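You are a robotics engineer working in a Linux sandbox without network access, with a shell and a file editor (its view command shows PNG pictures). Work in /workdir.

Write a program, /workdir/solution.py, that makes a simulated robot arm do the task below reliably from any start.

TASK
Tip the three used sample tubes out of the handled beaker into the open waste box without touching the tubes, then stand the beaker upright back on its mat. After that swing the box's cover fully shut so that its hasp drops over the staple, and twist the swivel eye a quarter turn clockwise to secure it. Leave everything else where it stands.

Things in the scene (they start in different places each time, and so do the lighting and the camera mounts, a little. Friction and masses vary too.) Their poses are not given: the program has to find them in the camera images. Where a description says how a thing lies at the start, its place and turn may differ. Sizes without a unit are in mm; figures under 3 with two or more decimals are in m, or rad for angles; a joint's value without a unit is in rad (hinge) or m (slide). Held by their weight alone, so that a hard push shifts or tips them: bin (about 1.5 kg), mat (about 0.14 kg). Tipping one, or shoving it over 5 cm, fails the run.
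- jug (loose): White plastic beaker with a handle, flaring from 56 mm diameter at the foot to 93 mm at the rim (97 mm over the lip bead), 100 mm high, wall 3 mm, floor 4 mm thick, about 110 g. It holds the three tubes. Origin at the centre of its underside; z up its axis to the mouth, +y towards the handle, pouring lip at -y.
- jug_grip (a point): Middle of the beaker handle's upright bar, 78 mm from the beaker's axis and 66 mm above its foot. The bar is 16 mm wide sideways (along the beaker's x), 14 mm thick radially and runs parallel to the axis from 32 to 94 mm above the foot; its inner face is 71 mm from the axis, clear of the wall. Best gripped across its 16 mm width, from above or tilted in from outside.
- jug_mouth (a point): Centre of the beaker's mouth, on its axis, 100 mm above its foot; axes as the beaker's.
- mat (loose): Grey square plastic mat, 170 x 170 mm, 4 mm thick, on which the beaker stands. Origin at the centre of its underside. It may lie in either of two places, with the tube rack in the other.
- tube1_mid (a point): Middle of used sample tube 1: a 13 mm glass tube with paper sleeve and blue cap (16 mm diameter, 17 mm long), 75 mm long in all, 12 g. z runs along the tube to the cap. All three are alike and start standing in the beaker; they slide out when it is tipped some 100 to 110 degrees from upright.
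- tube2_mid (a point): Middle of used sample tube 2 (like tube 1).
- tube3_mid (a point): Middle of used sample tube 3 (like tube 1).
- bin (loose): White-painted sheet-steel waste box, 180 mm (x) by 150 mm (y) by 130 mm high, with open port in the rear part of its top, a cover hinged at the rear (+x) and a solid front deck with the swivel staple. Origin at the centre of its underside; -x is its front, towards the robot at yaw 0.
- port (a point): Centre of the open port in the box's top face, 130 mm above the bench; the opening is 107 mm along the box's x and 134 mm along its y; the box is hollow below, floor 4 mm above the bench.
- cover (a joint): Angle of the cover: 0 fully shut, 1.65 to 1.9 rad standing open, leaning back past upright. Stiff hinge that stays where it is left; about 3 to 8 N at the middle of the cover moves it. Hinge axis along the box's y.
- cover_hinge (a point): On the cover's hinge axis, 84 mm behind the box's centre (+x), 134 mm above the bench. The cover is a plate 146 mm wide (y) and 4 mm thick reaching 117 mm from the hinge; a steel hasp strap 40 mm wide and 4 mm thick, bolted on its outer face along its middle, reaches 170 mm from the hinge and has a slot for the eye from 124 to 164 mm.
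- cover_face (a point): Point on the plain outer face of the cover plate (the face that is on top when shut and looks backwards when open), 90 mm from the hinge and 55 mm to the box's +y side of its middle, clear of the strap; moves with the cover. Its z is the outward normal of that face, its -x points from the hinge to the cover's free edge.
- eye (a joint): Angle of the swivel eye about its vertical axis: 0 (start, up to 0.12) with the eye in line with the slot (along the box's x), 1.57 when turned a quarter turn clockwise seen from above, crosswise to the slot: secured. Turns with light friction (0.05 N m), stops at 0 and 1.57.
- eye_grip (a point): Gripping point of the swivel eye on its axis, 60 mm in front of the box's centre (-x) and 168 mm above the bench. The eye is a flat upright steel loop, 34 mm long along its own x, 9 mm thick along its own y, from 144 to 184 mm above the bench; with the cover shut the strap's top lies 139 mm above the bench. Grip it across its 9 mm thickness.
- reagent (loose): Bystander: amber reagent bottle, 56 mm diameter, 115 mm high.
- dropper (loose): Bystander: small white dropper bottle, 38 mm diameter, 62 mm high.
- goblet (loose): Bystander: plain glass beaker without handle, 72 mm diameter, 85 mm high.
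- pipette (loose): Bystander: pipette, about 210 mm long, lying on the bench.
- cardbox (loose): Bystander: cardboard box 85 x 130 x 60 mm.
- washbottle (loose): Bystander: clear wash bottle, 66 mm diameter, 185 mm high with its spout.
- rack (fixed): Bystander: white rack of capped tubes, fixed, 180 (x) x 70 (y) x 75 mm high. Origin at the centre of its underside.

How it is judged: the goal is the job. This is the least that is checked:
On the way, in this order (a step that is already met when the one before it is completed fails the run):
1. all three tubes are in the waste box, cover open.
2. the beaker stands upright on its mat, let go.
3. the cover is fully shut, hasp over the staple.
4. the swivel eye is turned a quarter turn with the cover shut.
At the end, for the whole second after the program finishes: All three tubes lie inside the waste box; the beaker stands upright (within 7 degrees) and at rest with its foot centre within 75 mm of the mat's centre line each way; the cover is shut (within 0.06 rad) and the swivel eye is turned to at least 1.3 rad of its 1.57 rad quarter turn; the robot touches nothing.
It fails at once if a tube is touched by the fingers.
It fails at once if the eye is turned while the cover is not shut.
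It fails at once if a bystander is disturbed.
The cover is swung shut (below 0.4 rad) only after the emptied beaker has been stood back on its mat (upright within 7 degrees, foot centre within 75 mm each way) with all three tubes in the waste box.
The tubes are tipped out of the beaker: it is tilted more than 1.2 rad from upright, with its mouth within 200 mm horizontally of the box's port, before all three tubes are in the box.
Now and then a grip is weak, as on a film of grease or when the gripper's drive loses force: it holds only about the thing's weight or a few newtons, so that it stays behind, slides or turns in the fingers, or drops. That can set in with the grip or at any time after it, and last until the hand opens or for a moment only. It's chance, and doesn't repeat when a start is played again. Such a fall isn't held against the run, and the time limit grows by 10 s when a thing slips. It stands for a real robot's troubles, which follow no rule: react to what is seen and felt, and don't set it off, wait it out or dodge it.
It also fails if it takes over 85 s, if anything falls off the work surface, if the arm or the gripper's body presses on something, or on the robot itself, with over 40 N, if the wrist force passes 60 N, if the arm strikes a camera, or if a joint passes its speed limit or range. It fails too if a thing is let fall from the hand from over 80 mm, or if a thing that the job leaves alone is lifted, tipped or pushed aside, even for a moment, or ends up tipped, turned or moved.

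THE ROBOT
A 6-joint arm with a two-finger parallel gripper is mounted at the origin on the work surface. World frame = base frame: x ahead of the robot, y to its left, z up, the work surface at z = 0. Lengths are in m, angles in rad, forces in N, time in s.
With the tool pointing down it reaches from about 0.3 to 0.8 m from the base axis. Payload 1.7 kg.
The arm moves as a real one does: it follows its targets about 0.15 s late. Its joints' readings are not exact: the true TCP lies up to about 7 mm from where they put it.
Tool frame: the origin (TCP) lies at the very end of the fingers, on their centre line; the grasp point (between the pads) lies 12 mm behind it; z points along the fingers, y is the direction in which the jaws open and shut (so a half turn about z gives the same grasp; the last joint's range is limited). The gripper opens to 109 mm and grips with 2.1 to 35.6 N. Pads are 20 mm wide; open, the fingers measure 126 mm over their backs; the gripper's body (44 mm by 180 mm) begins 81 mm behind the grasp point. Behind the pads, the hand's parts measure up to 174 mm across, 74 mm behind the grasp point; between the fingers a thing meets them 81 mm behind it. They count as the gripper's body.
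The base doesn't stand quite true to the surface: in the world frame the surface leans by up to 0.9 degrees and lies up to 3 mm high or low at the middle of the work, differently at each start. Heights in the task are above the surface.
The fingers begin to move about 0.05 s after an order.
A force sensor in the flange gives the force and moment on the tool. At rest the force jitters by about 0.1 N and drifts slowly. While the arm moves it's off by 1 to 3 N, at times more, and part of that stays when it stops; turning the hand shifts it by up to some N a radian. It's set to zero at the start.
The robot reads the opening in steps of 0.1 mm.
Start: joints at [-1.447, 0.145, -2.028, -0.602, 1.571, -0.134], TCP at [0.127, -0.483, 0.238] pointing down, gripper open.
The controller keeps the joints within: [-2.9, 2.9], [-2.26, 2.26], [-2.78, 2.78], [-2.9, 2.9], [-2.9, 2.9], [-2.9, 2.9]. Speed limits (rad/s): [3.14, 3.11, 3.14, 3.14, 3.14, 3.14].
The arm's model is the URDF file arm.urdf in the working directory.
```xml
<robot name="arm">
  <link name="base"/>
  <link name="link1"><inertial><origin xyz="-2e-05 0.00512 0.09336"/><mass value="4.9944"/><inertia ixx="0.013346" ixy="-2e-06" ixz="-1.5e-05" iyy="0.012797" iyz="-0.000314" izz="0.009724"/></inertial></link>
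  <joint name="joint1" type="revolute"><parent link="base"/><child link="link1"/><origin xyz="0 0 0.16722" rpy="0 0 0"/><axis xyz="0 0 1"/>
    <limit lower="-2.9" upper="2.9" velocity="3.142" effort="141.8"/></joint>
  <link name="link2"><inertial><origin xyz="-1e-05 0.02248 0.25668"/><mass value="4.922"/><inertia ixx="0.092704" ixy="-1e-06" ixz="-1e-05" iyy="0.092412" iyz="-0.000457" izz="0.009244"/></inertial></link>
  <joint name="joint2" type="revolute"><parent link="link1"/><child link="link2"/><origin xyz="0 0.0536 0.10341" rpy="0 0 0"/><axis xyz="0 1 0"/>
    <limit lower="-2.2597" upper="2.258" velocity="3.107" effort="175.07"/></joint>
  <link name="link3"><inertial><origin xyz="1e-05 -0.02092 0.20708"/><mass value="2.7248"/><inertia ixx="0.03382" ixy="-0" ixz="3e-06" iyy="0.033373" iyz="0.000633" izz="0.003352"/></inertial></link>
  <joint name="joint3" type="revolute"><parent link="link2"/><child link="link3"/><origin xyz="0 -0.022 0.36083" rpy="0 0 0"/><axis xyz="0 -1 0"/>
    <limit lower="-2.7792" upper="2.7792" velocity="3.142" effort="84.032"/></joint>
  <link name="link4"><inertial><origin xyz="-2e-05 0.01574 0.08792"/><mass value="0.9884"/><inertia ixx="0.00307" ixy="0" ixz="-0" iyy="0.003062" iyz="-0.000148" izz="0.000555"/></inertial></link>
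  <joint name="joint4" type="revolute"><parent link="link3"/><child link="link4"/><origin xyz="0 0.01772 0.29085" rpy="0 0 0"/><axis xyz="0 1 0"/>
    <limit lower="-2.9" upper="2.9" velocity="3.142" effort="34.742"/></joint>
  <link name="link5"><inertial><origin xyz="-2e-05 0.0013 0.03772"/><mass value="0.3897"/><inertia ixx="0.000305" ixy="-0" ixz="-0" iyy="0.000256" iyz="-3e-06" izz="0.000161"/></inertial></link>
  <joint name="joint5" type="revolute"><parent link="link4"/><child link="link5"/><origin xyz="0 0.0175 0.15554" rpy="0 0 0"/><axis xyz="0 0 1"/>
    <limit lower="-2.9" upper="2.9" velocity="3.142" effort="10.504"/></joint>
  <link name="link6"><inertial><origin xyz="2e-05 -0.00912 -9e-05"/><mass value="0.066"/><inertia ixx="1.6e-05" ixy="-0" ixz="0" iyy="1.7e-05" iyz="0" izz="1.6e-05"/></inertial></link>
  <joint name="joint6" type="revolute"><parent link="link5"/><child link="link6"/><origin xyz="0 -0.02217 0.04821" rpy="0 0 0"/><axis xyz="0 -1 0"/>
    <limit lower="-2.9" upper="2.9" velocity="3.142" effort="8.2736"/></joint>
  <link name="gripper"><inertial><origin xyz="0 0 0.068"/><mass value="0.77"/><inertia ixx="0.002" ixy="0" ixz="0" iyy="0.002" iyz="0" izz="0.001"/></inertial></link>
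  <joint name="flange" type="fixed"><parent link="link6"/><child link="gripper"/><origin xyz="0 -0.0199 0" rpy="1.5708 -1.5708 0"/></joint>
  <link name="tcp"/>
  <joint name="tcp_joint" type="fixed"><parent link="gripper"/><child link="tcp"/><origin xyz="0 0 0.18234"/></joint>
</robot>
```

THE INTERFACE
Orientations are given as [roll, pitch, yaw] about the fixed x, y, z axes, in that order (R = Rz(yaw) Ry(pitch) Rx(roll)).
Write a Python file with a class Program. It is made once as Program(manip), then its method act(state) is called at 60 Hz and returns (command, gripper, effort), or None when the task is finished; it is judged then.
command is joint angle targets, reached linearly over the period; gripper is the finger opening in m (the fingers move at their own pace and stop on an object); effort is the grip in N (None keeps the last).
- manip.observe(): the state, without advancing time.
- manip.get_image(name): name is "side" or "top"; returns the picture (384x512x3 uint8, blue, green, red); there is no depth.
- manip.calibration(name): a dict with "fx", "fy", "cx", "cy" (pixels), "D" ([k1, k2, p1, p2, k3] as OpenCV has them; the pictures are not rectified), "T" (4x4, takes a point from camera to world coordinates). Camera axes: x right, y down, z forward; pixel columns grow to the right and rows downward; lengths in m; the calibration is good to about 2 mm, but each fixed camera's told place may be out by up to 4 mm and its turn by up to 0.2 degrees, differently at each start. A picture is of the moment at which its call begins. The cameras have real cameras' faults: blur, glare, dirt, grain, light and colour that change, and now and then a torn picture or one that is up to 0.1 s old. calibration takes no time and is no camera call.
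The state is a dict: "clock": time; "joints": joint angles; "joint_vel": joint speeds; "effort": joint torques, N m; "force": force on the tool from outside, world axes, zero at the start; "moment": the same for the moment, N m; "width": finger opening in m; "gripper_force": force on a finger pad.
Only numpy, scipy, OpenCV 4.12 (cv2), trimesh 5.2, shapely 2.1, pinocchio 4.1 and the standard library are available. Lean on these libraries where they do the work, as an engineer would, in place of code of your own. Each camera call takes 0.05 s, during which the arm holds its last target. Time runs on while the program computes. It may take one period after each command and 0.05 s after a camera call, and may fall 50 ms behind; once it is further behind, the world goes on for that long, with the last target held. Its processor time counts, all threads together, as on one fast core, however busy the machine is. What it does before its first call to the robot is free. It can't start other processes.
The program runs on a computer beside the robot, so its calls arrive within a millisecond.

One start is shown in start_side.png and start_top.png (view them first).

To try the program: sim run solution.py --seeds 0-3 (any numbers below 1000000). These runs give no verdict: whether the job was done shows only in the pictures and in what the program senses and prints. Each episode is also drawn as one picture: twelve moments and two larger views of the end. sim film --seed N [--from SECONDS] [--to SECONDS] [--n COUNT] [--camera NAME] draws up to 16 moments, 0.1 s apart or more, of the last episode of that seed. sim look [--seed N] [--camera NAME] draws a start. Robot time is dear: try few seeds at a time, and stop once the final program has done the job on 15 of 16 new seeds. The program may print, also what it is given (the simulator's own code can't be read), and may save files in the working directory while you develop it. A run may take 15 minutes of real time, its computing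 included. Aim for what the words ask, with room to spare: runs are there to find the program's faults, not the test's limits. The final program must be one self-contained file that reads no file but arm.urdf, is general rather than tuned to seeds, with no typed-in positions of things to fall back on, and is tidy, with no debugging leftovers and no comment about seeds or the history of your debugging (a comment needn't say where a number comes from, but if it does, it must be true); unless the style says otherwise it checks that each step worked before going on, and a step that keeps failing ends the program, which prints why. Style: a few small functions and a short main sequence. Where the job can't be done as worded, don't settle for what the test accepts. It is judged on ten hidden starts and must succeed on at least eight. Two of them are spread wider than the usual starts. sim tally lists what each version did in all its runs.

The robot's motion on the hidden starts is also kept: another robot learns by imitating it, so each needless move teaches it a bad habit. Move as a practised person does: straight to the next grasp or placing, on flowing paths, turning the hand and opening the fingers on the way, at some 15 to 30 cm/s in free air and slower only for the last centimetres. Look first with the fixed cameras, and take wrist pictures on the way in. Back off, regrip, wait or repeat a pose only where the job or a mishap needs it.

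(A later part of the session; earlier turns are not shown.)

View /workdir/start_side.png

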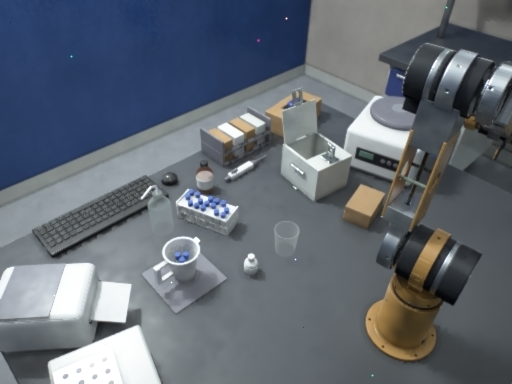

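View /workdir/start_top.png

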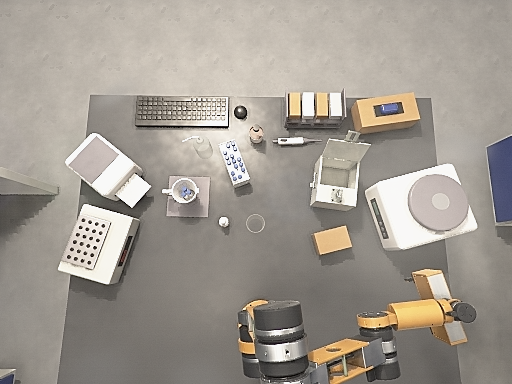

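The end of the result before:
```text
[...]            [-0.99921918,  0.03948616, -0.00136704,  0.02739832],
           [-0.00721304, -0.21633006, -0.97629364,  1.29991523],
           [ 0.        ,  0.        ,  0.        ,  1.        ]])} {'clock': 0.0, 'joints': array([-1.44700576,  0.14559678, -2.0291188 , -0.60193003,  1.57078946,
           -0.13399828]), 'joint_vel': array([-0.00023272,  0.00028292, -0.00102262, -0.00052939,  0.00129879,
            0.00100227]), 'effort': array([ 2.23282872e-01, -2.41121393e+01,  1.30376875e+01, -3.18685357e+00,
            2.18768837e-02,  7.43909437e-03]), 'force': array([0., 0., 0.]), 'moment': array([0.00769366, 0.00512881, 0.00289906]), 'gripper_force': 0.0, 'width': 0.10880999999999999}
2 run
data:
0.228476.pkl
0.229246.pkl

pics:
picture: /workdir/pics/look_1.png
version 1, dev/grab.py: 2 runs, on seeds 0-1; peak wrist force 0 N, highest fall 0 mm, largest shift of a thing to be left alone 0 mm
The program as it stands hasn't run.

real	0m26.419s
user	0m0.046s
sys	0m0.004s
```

```bash
cd /workdir; ls -la data pics; sim run dev/grab.py --seeds 2-19 | grep -E "seed|TAG"; ls data pics
```

View /workdir/pics/look_1.png

```text
data:
total 11536
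drwxr-xr-x 2 agent agent    4096 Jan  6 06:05 .
drwxr-xr-x 5 agent agent    4096 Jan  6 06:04 ..
-rw-r--r-- 1 agent agent 5899957 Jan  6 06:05 0.228476.pkl
-rw-r--r-- 1 agent agent 5899957 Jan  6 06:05 0.229246.pkl

pics:
total 216
drwxr-xr-x 2 agent agent   4096 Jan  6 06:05 .
drwxr-xr-x 5 agent agent   4096 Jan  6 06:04 ..
-rw-r--r-- 1 agent agent 211398 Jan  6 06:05 look_1.png
seed 2: ran (1.8 s)
    TAG 0.219360
seed 3: ran (1.8 s)
    TAG 0.216723
seed 4: ran (1.8 s)
    TAG 0.225254
seed 5: ran (1.8 s)
    TAG 0.222385
seed 6: ran (1.8 s)
    TAG 0.263887
seed 7: ran (1.8 s)
    TAG 0.201417
seed 8: ran (1.88 s, 0.08 s of it while the program computed)
    TAG 0.250814
seed 9: ran (1.8 s)
    TAG 0.234300
seed 10: ran (1.8 s)
    TAG 0.262077
seed 11: ran (1.92 s, 0.12 s of it while the program computed)
    TAG 0.212525
seed 12: ran (1.8 s)
    TAG 0.220008
seed 13: ran (1.8 s)
    TAG 0.257751
seed 14: ran (1.8 s)
    TAG 0.234575
seed 15: ran (1.8 s)
    TAG 0.214909
seed 16: ran (1.8 s)
    TAG 0.227434
seed 17: ran (1.8 s)
    TAG 0.246963
seed 18: ran (1.8 s)
    TAG 0.215949
seed 19: ran (1.8 s)
    TAG 0.233628
data:
0.201417.pkl
0.212525.pkl
0.214909.pkl
0.215949.pkl
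0.216723.pkl
0.219360.pkl
0.220008.pkl
0.222385.pkl
0.225254.pkl
0.227434.pkl
0.228476.pkl
0.229246.pkl
0.233628.pkl
0.234300.pkl
0.234575.pkl
0.246963.pkl
0.250814.pkl
0.257751.pkl
0.262077.pkl
0.263887.pkl

pics:
look_1.png
```

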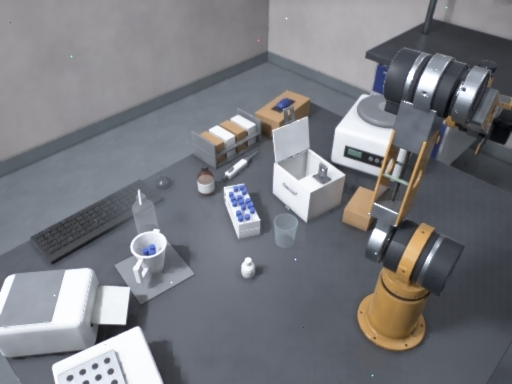

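```bash
cd /workdir; i=0; for t in 0.228476 0.229246 0.219360 0.216723 0.225254 0.222385 0.263887 0.201417 0.250814 0.234300 0.262077 0.212525 0.220008 0.257751 0.234575 0.214909 0.227434 0.246963 0.215949 0.233628; do mv data/$t.pkl data/s$i.pkl; i=$((i+1)); done
cat > dev/mont.py <<'E'
import pickle,cv2,numpy as np
D=[pickle.load(open(f'data/s{i}.pkl','rb')) for i in range(20)]
def mont(ims,c): return np.vstack([np.hstack(ims[i:i+c]) for i in range(0,len(ims),c)])
for n,(y0,y1,x0,x1) in dict(top=(100,290,120,400),side=(80,330,100,400)).items():
    ims=[cv2.putText(cv2.resize(d[n][0][y0:y1,x0:x1],None,fx=1.6,fy=1.6,interpolation=cv2.INTER_CUBIC),str(i),(5,20),0,.7,(0,0,255),2) for i,d in enumerate(D)]
    cv2.imwrite(f'pics/m_{n}.png',mont(ims,4))
E
python3 dev/mont.py
```

View /workdir/pics/m_top.png

View /workdir/pics/m_side.png

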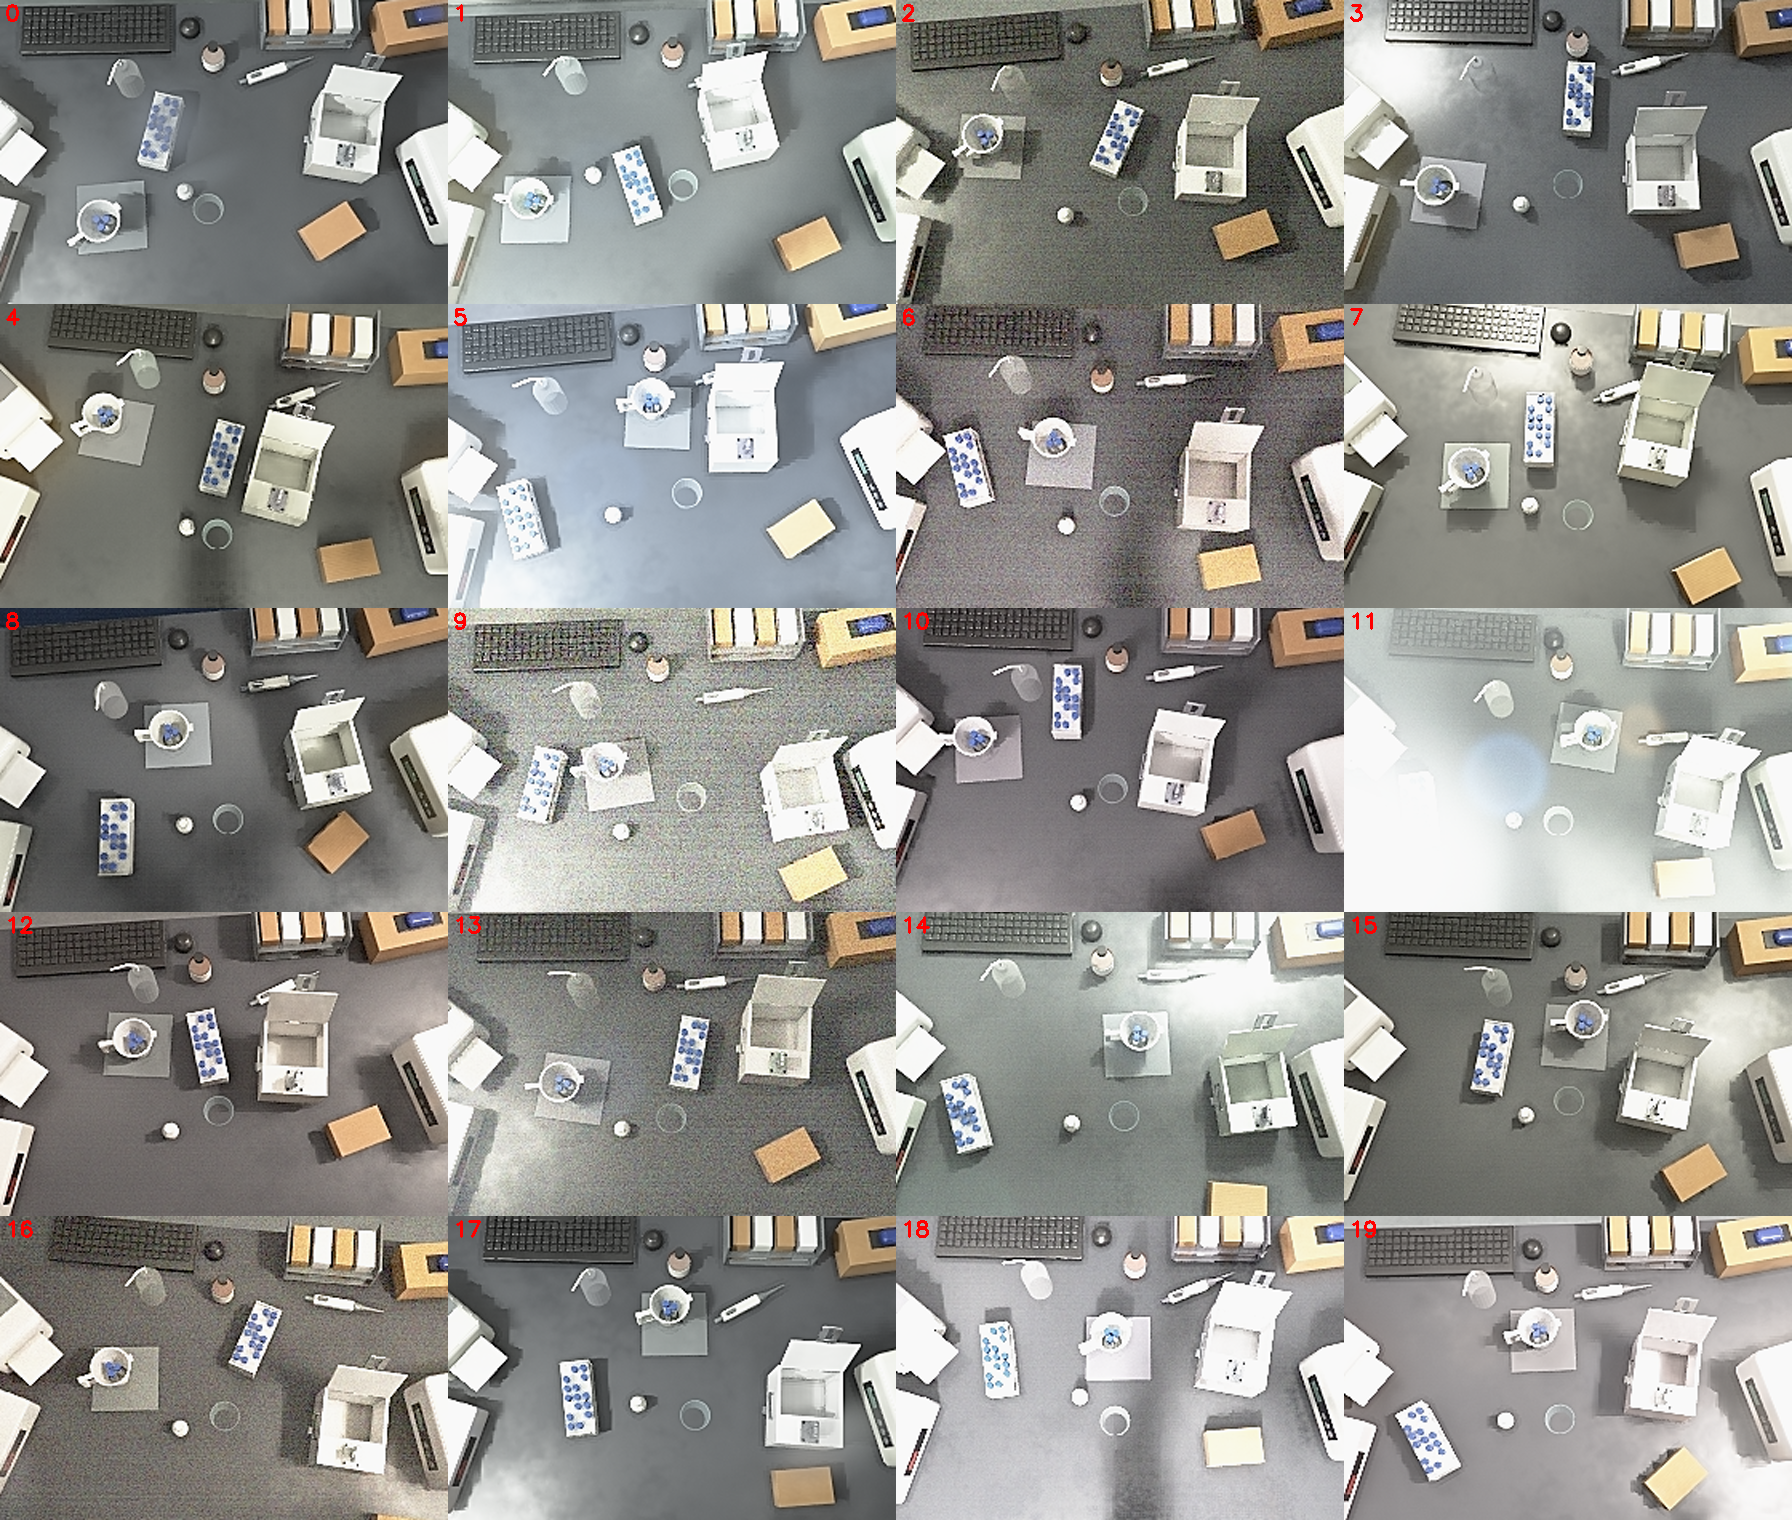

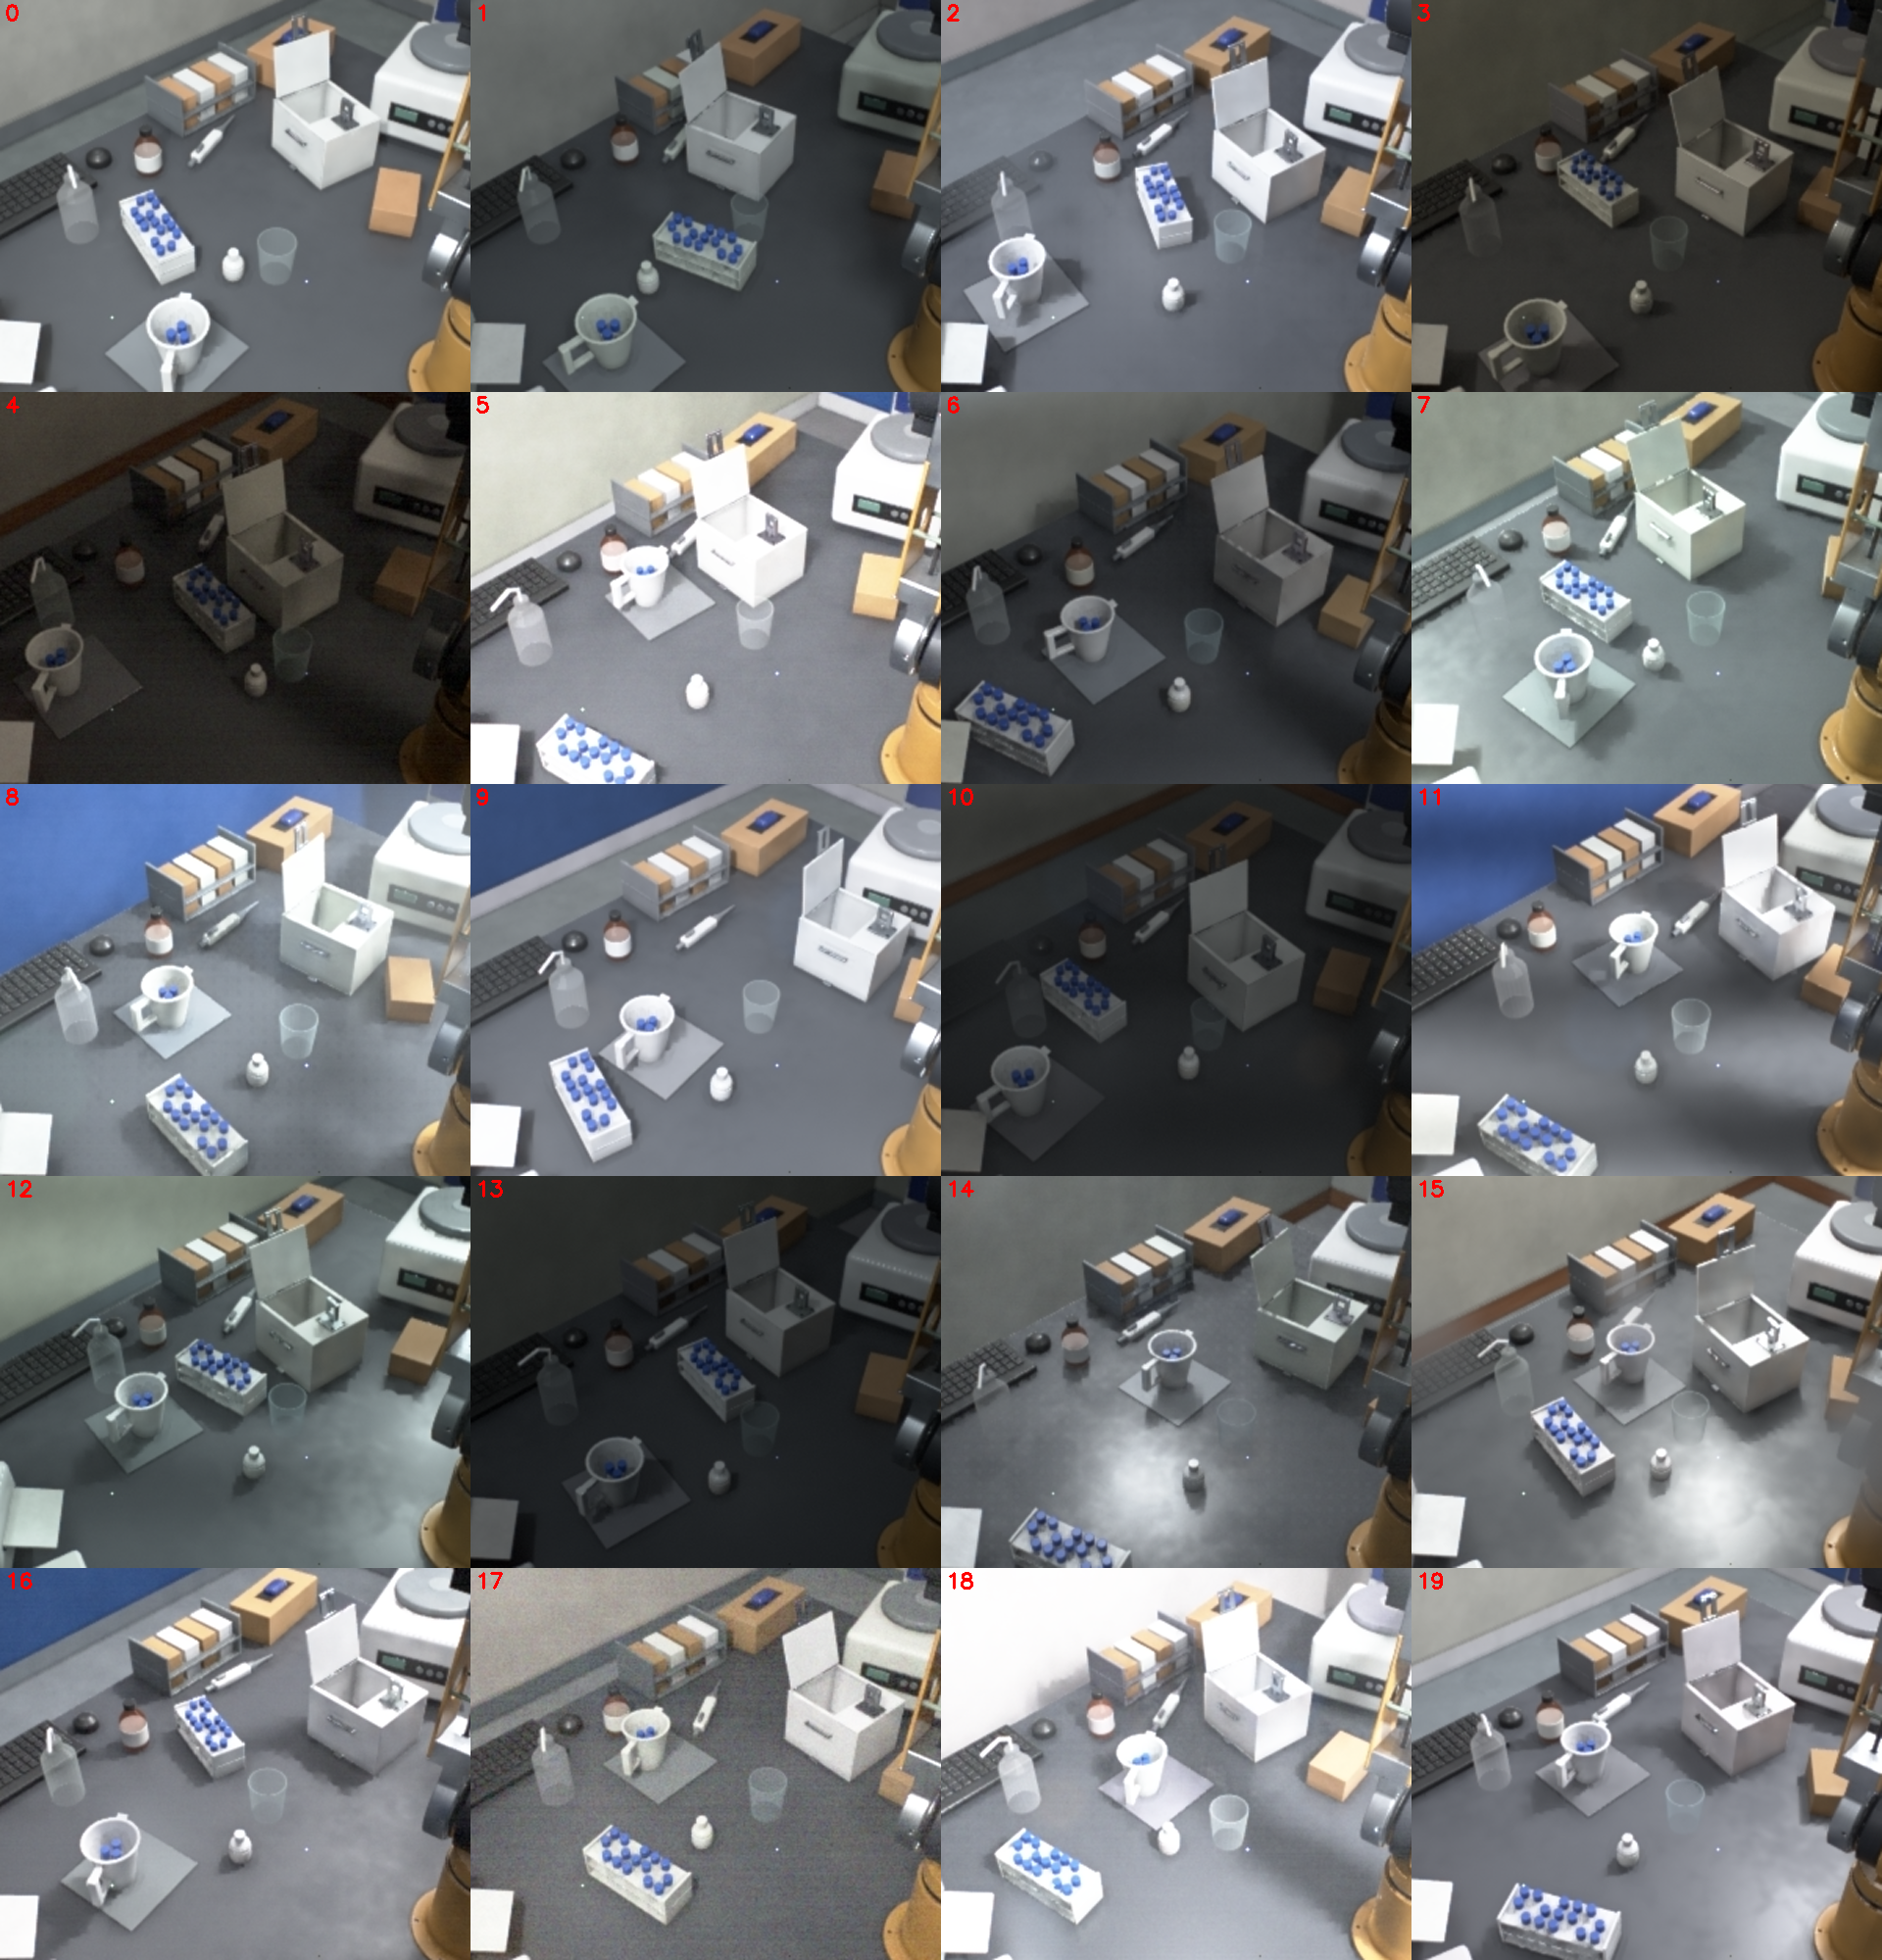

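```bash
cd /workdir; cat > dev/z.py <<'E'
import pickle,cv2,numpy as np
def crop(i,n,cx,cy,r=55):
    d=pickle.load(open(f'data/s{i}.pkl','rb')); im=np.mean(d[n],0).astype(np.uint8)
    return cv2.resize(im[cy-r:cy+r,cx-r:cx+r],(550,550),interpolation=cv2.INTER_CUBIC)
cv2.imwrite('pics/z.png',np.vstack([np.hstack([crop(0,'side',305,145,62),crop(16,'side',330,150,62),crop(1,'side',185,295,40)]),np.hstack([crop(0,'top',338,175,45),crop(3,'top',320,197,45),crop(3,'top',180,218,30)])]))
E
python3 dev/z.py
```

View /workdir/pics/z.png

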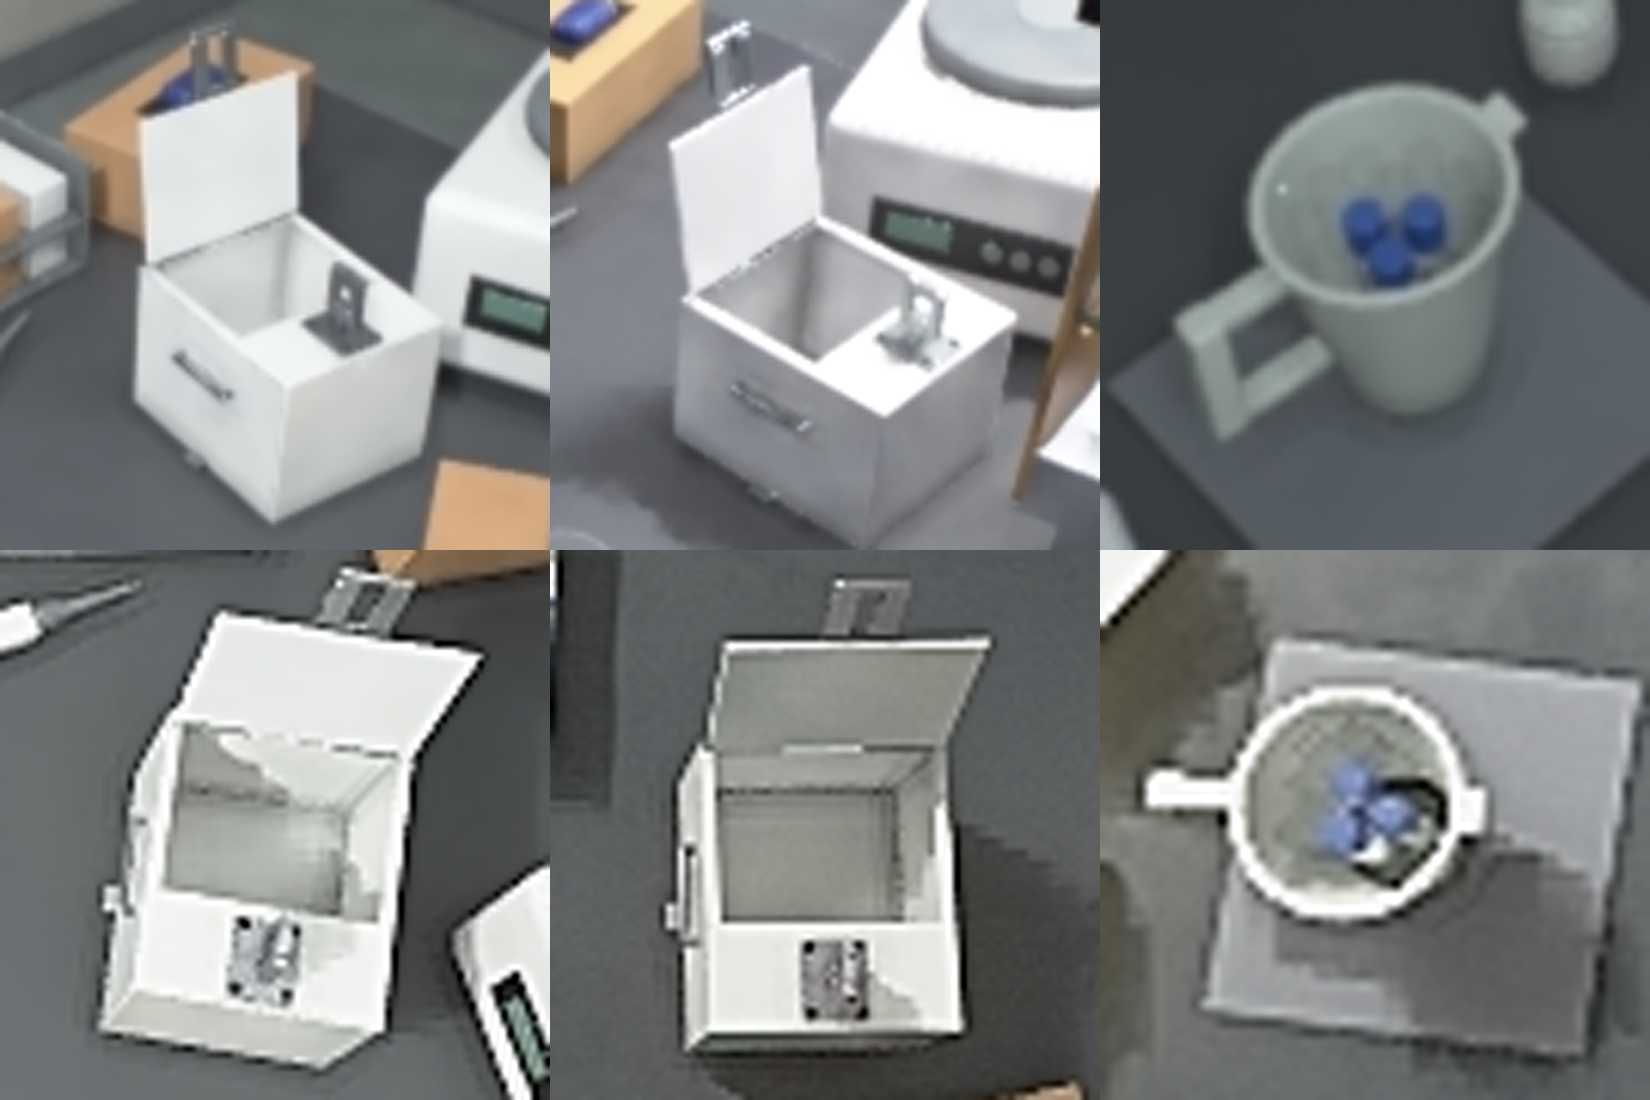

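```bash
cd /workdir; cat > dev/vis.py <<'E'
import itertools
import cv2
import numpy as np
from scipy.spatial.transform import Rotation
cv2.setNumThreads(1)
X, Y, Z = np.eye(3)
MAT = 0.004
HINGE = np.array([0.084, 0, 0.134])


def pose(position=(0, 0, 0), turn=(0, 0, 0)):
    """4x4 pose(s) from position(s) and rotation vector(s)."""
    position, turn = np.broadcast_arrays(position, turn)
    T = np.tile(np.eye(4), position.shape[:-1] + (1, 1))
    T[..., :3, :3] = Rotation.from_rotvec(np.array(turn, float)).as_matrix()
    T[..., :3, 3] = position
    return T


def apply(T, points):
    return points @ T[:3, :3].T + T[:3, 3]


class View:
    """One camera's picture as a field of edge directions, which lighting hardly affects."""

    def __init__(self, manip, name, shots=1):
        self.cal = manip.calibration(name)
        self.origin, self.from_world = self.cal["T"][:3, 3], np.linalg.inv(self.cal["T"])
        self.image = np.mean([manip.get_image(name) for _ in range(shots)], axis=0, dtype=np.float32)
        grey = cv2.GaussianBlur(cv2.cvtColor(self.image, cv2.COLOR_BGR2GRAY), None, 0.8)
        gx, gy = cv2.Scharr(grey, -1, 1, 0), cv2.Scharr(grey, -1, 0, 1)
        size = cv2.magnitude(gx, gy) + 1e-3
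        scale = size * (size + 3 * np.median(size[::4, ::4]) + 0.8 * grey)
        self.fields = {0: cv2.merge([(gy * gy - gx * gx) / scale, -2 * gx * gy / scale])}

    def project(self, points, poses):
        """Pixel columns and rows, [pose, point], of model points."""
        M = np.float32(self.from_world @ poses)
        x, y, z = np.moveaxis(M[:, :3, :3] @ np.float32(points.T) + M[:, :3, 3:], 1, 0)
        x, y, c = x / z, y / z, self.cal
        gain = 1 + float(c["D"][0]) * (x * x + y * y)
        return float(c["fx"]) * gain * x + float(c["cx"]), float(c["fy"]) * gain * y + float(c["cy"])

    def match(self, edges, poses, blur=0):
        """For each pose, how well the model's short edges lie along edges of the picture (-1 to 1)."""
        if blur not in self.fields:
            self.fields[blur] = cv2.GaussianBlur(self.fields[0], None, blur)
        (u0, v0), (u1, v1) = self.project(edges[:, 0], poses), self.project(edges[:, 1], poses)
        seen = cv2.remap(self.fields[blur], (u0 + u1) / 2, (v0 + v1) / 2, cv2.INTER_LINEAR)
        du, dv = u1 - u0, v1 - v0
        length = np.sqrt(du * du + dv * dv) + 1e-6
        return ((seen[..., 0] * (du * du - dv * dv) + seen[..., 1] * 2 * du * dv) / length).sum(1) / length.sum(1)


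def line(*corners, step=0.008):
    """A polyline cut into short edges, [edge, end, xyz]."""
    runs = [np.linspace(a, b, 2 + int(np.linalg.norm(np.subtract(a, b)) / step)) for a, b in zip(corners, corners[1:])]
    return np.vstack([np.stack([r[:-1], r[1:]], 1) for r in runs])


def ring(radius, z, n=32):
    a = np.linspace(0, 2 * np.pi, n + 1)
    p = np.c_[radius * np.cos(a), radius * np.sin(a), np.full(n + 1, z)]
    return np.stack([p[:-1], p[1:]], 1)


def rectangle(x0, x1, y, z, step=0.008):
    return line((x0, -y, z), (x1, -y, z), (x1, y, z), (x0, y, z), (x0, -y, z), step=step)


def unhidden(edges, camera, inside):
    """The edges whose line of sight misses the solid described by inside(x, y, z)."""
    mid = edges.mean(1)
    sight = mid + np.linspace(0.003, 0.15, 30)[:, None, None] * (camera - mid)
    return edges[~inside(*sight.T).any(1)]

HANDLE = np.vstack([line(*[(x, y, z) for y, z in loop], step=0.005) for x in (-0.008, 0.008) for loop in (
    [(0.046, 0.094), (0.085, 0.094), (0.085, 0.032), (0.036, 0.032)],
    [(0.044, 0.084), (0.071, 0.084), (0.071, 0.042), (0.037, 0.042)])] + [line((-.008,.085,z),(.008,.085,z),step=.005) for z in (.032,.094)])

def in_jug(x, y, z):
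    body = (np.hypot(x, y) < 0.027 + 0.185 * z) & (z > 0) & (z < 0.099)
    handle = (abs(x) < 0.008) & (y > 0) & (y < 0.085) & (abs(z - 0.063) < 0.031)
    return body | handle & ((y > 0.071) | (abs(z - 0.063) > 0.021))

def jug_edges(camera):
    """The beaker's outline from a camera at the given place in the beaker's frame."""
    spread = np.arccos(np.clip((0.028 + 0.185 * camera[2]) / np.hypot(*camera[:2]), -1, 1))
    sides = [np.array([np.cos(a), np.sin(a), 0]) for a in np.arctan2(camera[1], camera[0]) + np.array([-spread, spread]) if 0 < spread < np.pi]
    flanks = [line(0.028 * s, 0.0455 * s + 0.095 * Z) for s in sides]
    return unhidden(np.vstack([ring(0.0485, 0.099), ring(0.028, 0), HANDLE, *flanks]), camera, in_jug)

BOX = np.vstack([rectangle(-0.09, 0.09, 0.075, 0), rectangle(-0.09, 0.09, 0.075, 0.13), rectangle(-0.025, 0.082, 0.067, 0.13)]
                + [line((x, y, 0), (x, y, 0.13)) for x in (-0.09, 0.09) for y in (-0.075, 0.075)])
COVER = np.vstack([line((0, -.073, 0), (-.117, -.073, 0), (-.117, .073, 0), (0, .073, 0)),
                   line((-.117, -.02, .003), (-.17, -.02, .003), (-.17, .02, .003), (-.117, .02, .003))])

def box_edges(camera):
    return unhidden(BOX, camera, lambda x, y, z: (abs(x) < 0.09) & (abs(y) < 0.075) & (z < 0.13))


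def refine(views, model, T, reach=0.012):
    """Climb to the best-matching pose. Each camera gets its own shift, since their told places are a little off."""
    edges = [model(apply(np.linalg.inv(T), v.origin)) for v in views]
    places, R = np.tile(T[:3, 3], (len(views), 1)), T @ pose(-T[:3, :3].T @ T[:3, 3])
    grid = np.array(list(itertools.product((-1, -.5, 0, .5, 1), (-1, -.5, 0, .5, 1), (0,))))
    for size, blur in ((reach, 1.5), (0.004, 0.7), (0.002, 0), (0.001, 0)):
        turns = pose(turn=np.linspace(-10, 10, 7)[:, None] * size * Z) @ R
        scores = np.array([v.match(e, (pose(p + size * grid) @ turns[:, None]).reshape(-1, 4, 4), blur).reshape(7, -1)
                           for v, e, p in zip(views, edges, places)])
        best = scores.max(2).sum(0).argmax()
        R, places = turns[best], places + size * grid[scores[:, best].argmax(1)]
    return scores[:, best].max(1), R, places

def fuse(views, places):
    rays = [(p - v.origin) / np.linalg.norm(p - v.origin) for v, p in zip(views, places)]
    weights = [np.eye(3) - np.outer(r, r) + 0.6 * np.outer(Z, Z) for r in rays]
    return np.linalg.solve(sum(weights), sum(w @ p for w, p in zip(weights, places)))

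def search(views, edges, z, yaws, step, blur, count=4):
    """The best few distinct upright poses within the arm's reach."""
    spots = np.mgrid[0.25:0.85:step, -0.55:0.55:step, z:z + 1].reshape(3, -1).T
    spots = spots[abs(np.linalg.norm(spots, axis=1) - 0.57) < 0.27]
    batches = [pose(spots) @ pose(turn=yaw * Z) for yaw in yaws]
    scores = np.concatenate([sum(v.match(edges, b, blur) for v in views) for b in batches])
    poses = np.vstack(batches)
    for _ in range(count):
        T = poses[scores.argmax()]
        scores[np.linalg.norm(poses[:, :3, 3] - T[:3, 3], axis=1) < 0.025] = -1
        yield T

def best_of(views, model, poses, blur=0):
    scores = [np.mean([v.match(model(apply(np.linalg.inv(T), v.origin)), T[None], blur) for v in views]) for T in poses]
    return poses[np.argmax(scores)]

def find_jug(views):
    out=[]
    for T in search(views, ring(0.047, 0.1, 24), MAT, [0], 0.006, 1):
        T = best_of(views, jug_edges, T @ pose(turn=np.arange(0, 6.28, 0.15)[:, None] * Z), 0.7)
        out.append(refine(views, jug_edges, T))
    return sorted(out,key=lambda o:-o[0].sum())

def find_box(views):
    top = np.vstack([rectangle(-0.09, 0.09, 0.075, 0.13, 0.03), rectangle(-0.025, 0.082, 0.067, 0.13, 0.03), apply(pose(HINGE,1.77*Y),COVER[::3])])
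    out=[refine(views, box_edges, T) for T in search(views, top, 0, np.arange(-0.9,0.91,0.15), 0.012, 1.5)]
    return sorted(out,key=lambda o:-o[0].sum())

def cover_angle(views, Ts):
    angles=np.arange(0,2.1,0.01)
    s=sum(v.match(COVER, T@pose(HINGE,angles[:,None]*Y),0.7) for v,T in zip(views,Ts))
    return angles[s.argmax()], s.max()
E
cat > dev/tv.py <<'E'
import sys,pickle,time; sys.path.insert(0,'dev')
from vis import *
np.set_printoptions(precision=3,suppress=True,linewidth=200)
class M:
    def __init__(s,d): s.d=d; s.i=0
    def calibration(s,n): return s.d[n+'_cal']
    def get_image(s,n): s.i+=1; return s.d[n][s.i%len(s.d[n])]
def draw(v,e,T,r,S=300):
    u,w=v.project(e.reshape(-1,3),T[None]); c=np.array([(u.max()+u.min())/2,(w.max()+w.min())/2]); k=S/(2*r)
    A=np.array([[k,0,S/2-k*c[0]],[0,k,S/2-k*c[1]]])
    im=cv2.warpAffine(v.image,A,(S,S),flags=cv2.INTER_CUBIC); im=np.clip(im*255/np.percentile(im,99.5),0,255).astype(np.uint8)
    p=(np.c_[u[0],w[0]]*k+A[:,2]).reshape(-1,2,2)
    for a,b in p: cv2.line(im,tuple((a*16).astype(int)),tuple(((a+b)*8).astype(int)),(0,0,255),1,cv2.LINE_AA,4)
    return im
if __name__=='__main__':
  rows=[]
  for i in range(20):
    m=M(pickle.load(open(f'data/s{i}.pkl','rb')))
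    t=time.process_time(); V=[View(m,n,3) for n in ('side','top')]; t1=time.process_time()
    J=find_jug(V); t2=time.process_time(); B=find_box(V); t3=time.process_time()
    row=[]
    for C,mod,r in((J,jug_edges,(40,26)),(B,box_edges,(62,45))):
        s,R,P=C[0]; Ts=[pose(p)@R for p in P]
        print(i,s,'2nd %.2f'%C[1][0].mean(),fuse(V,P),'yaw %.2f'%np.arctan2(R[1,0],R[0,0]),(P[0]-P[1])[:2],end=' | ')
        if mod is box_edges: a=cover_angle(V,Ts); print(np.array(a),end='')
        for v,T,rr in zip(V,Ts,r):
            e=mod(apply(np.linalg.inv(T),v.origin))
            if mod is box_edges: e=np.vstack([e,apply(pose(HINGE,a[0]*Y),COVER)])
            row.append(draw(v,e,T,rr,450))
    print(' t %.2f %.2f %.2f'%(t1-t,t2-t1,t3-t2)); rows.append(np.hstack(row))
  cv2.imwrite('pics/fit.png',np.vstack([rows[i] for i in (0,1,3)]))
E
python3 dev/tv.py
```

View /workdir/pics/fit.png

```text
0 [0.624 0.52 ] 2nd 0.27 [0.35  0.298 0.004] yaw 0.64 [-0.006 -0.004] | 0 [0.527 0.577] 2nd 0.45 [ 0.54  -0.285 -0.001] yaw -0.20 [-0.007  0.002] | [1.74  1.246] t 0.85 1.24 0.87
1 [0.637 0.397] 2nd 0.22 [0.408 0.361 0.006] yaw -0.08 [-0.002 -0.011] | 1 [0.563 0.461] 2nd 0.36 [ 0.577 -0.148  0.001] yaw 0.16 [ 0.001 -0.008] | [1.74  1.093] t 0.02 0.72 0.89
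2 [0.519 0.467] 2nd 0.28 [0.591 0.337 0.004] yaw 0.53 [0.    0.001] | 2 [0.615 0.568] 2nd 0.27 [ 0.47  -0.211 -0.   ] yaw -0.17 [0.002 0.002] | [1.78  1.139] t 0.01 0.42 0.54
3 [0.53  0.528] 2nd 0.29 [0.399 0.352 0.004] yaw -0.05 [-0.004 -0.001] | 3 [0.605 0.642] 2nd 0.36 [ 0.439 -0.191  0.001] yaw 0.03 [ 0.002 -0.003] | [1.87  1.137] t 0.01 0.46 0.60
4 [0.553 0.569] 2nd 0.27 [0.599 0.34  0.004] yaw 0.59 [0.001 0.002] | 4 [0.565 0.632] 2nd 0.40 [ 0.471 -0.115 -0.   ] yaw -0.17 [0.003 0.003] | [1.77 1.21] t 0.06 0.82 0.68
5 [0.475 0.448] 2nd 0.26 [0.653 0.045 0.004] yaw 0.03 [ 0.    -0.002] | 5 [0.457 0.477] 2nd 0.31 [ 0.55  -0.167  0.   ] yaw -0.11 [ 0.003 -0.001] | [1.73  1.065] t 0.02 0.42 0.48
6 [0.602 0.495] 2nd 0.26 [0.555 0.171 0.005] yaw -0.21 [ 0.004 -0.004] | 6 [0.557 0.542] 2nd 0.51 [ 0.44  -0.219  0.001] yaw -0.04 [ 0.007 -0.001] | [1.9   1.173] t 0.02 0.41 0.67
7 [0.498 0.453] 2nd 0.25 [0.454 0.268 0.005] yaw 0.81 [0.005 0.   ] | 7 [0.535 0.567] 2nd 0.29 [ 0.573 -0.181  0.001] yaw -0.14 [ 0.005 -0.002] | [0.    0.793] t 0.01 0.51 0.63
8 [0.476 0.518] 2nd 0.27 [0.593 0.123 0.004] yaw 0.00 [-0.007 -0.002] | 8 [0.465 0.618] 2nd 0.26 [ 0.475 -0.247  0.   ] yaw 0.12 [-0.001 -0.002] | [1.71  1.134] t 0.01 0.53 0.46
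9 [0.542 0.321] 2nd 0.22 [0.518 0.181 0.002] yaw 0.24 [-0.01   0.004] | 9 [0.549 0.381] 2nd 0.26 [ 0.411 -0.299 -0.002] yaw 0.11 [-0.007  0.01 ] | [1.68  1.121] t 0.01 0.39 0.45
10 [0.57  0.434] 2nd 0.28 [0.537 0.365 0.003] yaw 0.04 [-0.006  0.001] | 10 [0.598 0.573] 2nd 0.29 [ 0.463 -0.13  -0.001] yaw -0.14 [0.    0.006] | [1.71  1.267] t 0.01 0.36 0.53
11 [0.495 0.389] 2nd 0.23 [ 0.585 -0.028  0.005] yaw 0.29 [ 0.009 -0.003] | 11 [0.521 0.388] 2nd 0.22 [ 0.423 -0.288  0.   ] yaw -0.19 [0.007 0.002] | [1.76  1.177] t 0.01 0.41 0.57
12 [0.41  0.555] 2nd 0.29 [0.586 0.226 0.003] yaw 0.11 [-0.001  0.004] | 12 [0.538 0.548] 2nd 0.52 [ 0.504 -0.158  0.001] yaw -0.13 [ 0.005 -0.001] | [1.84  0.854] t 0.01 0.36 0.46
13 [0.464 0.402] 2nd 0.23 [0.459 0.287 0.005] yaw -0.05 [-0.006 -0.01 ] | 13 [0.669 0.557] 2nd 0.52 [ 0.55  -0.236 -0.   ] yaw -0.10 [-0.006 -0.002] | [1.79  1.052] t 0.01 0.61 0.53
14 [0.416 0.445] 2nd 0.23 [ 0.568 -0.035  0.005] yaw 0.03 [ 0.003 -0.006] | 14 [0.498 0.604] 2nd 0.52 [ 0.425 -0.308  0.001] yaw 0.15 [ 0.005 -0.005] | [0.    0.707] t 0.01 0.35 0.62
15 [0.414 0.563] 2nd 0.23 [ 0.603 -0.002  0.003] yaw 0.10 [-0.008  0.   ] | 15 [0.457 0.518] 2nd 0.31 [ 0.439 -0.184 -0.002] yaw -0.19 [-0.008  0.005] | [0.07  0.669] t 0.01 0.52 0.69
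16 [0.471 0.489] 2nd 0.19 [0.5   0.303 0.004] yaw 0.50 [0.004 0.   ] | 16 [0.525 0.499] 2nd 0.46 [ 0.397 -0.282  0.002] yaw -0.05 [ 0.014 -0.006] | [1.83  0.981] t 0.01 0.54 0.70
17 [0.471 0.566] 2nd 0.25 [0.654 0.044 0.008] yaw 0.32 [ 0.014 -0.013] | 17 [0.531 0.582] 2nd 0.27 [ 0.408 -0.281  0.003] yaw -0.05 [ 0.01  -0.011] | [1.87  1.153] t 0.01 0.62 0.57
18 [0.463 0.385] 2nd 0.25 [0.575 0.057 0.004] yaw 0.53 [0.001 0.001] | 18 [0.484 0.415] 2nd 0.31 [ 0.534 -0.249 -0.001] yaw -0.18 [-0.002  0.007] | [1.74  1.088] t 0.02 0.43 0.63
19 [0.446 0.543] 2nd 0.27 [0.621 0.076 0.005] yaw 0.18 [ 0.005 -0.005] | 19 [0.538 0.514] 2nd 0.26 [ 0.489 -0.223  0.001] yaw -0.18 [ 0.001 -0.006] | [1.78  0.981] t 0.02 0.44 0.61
```

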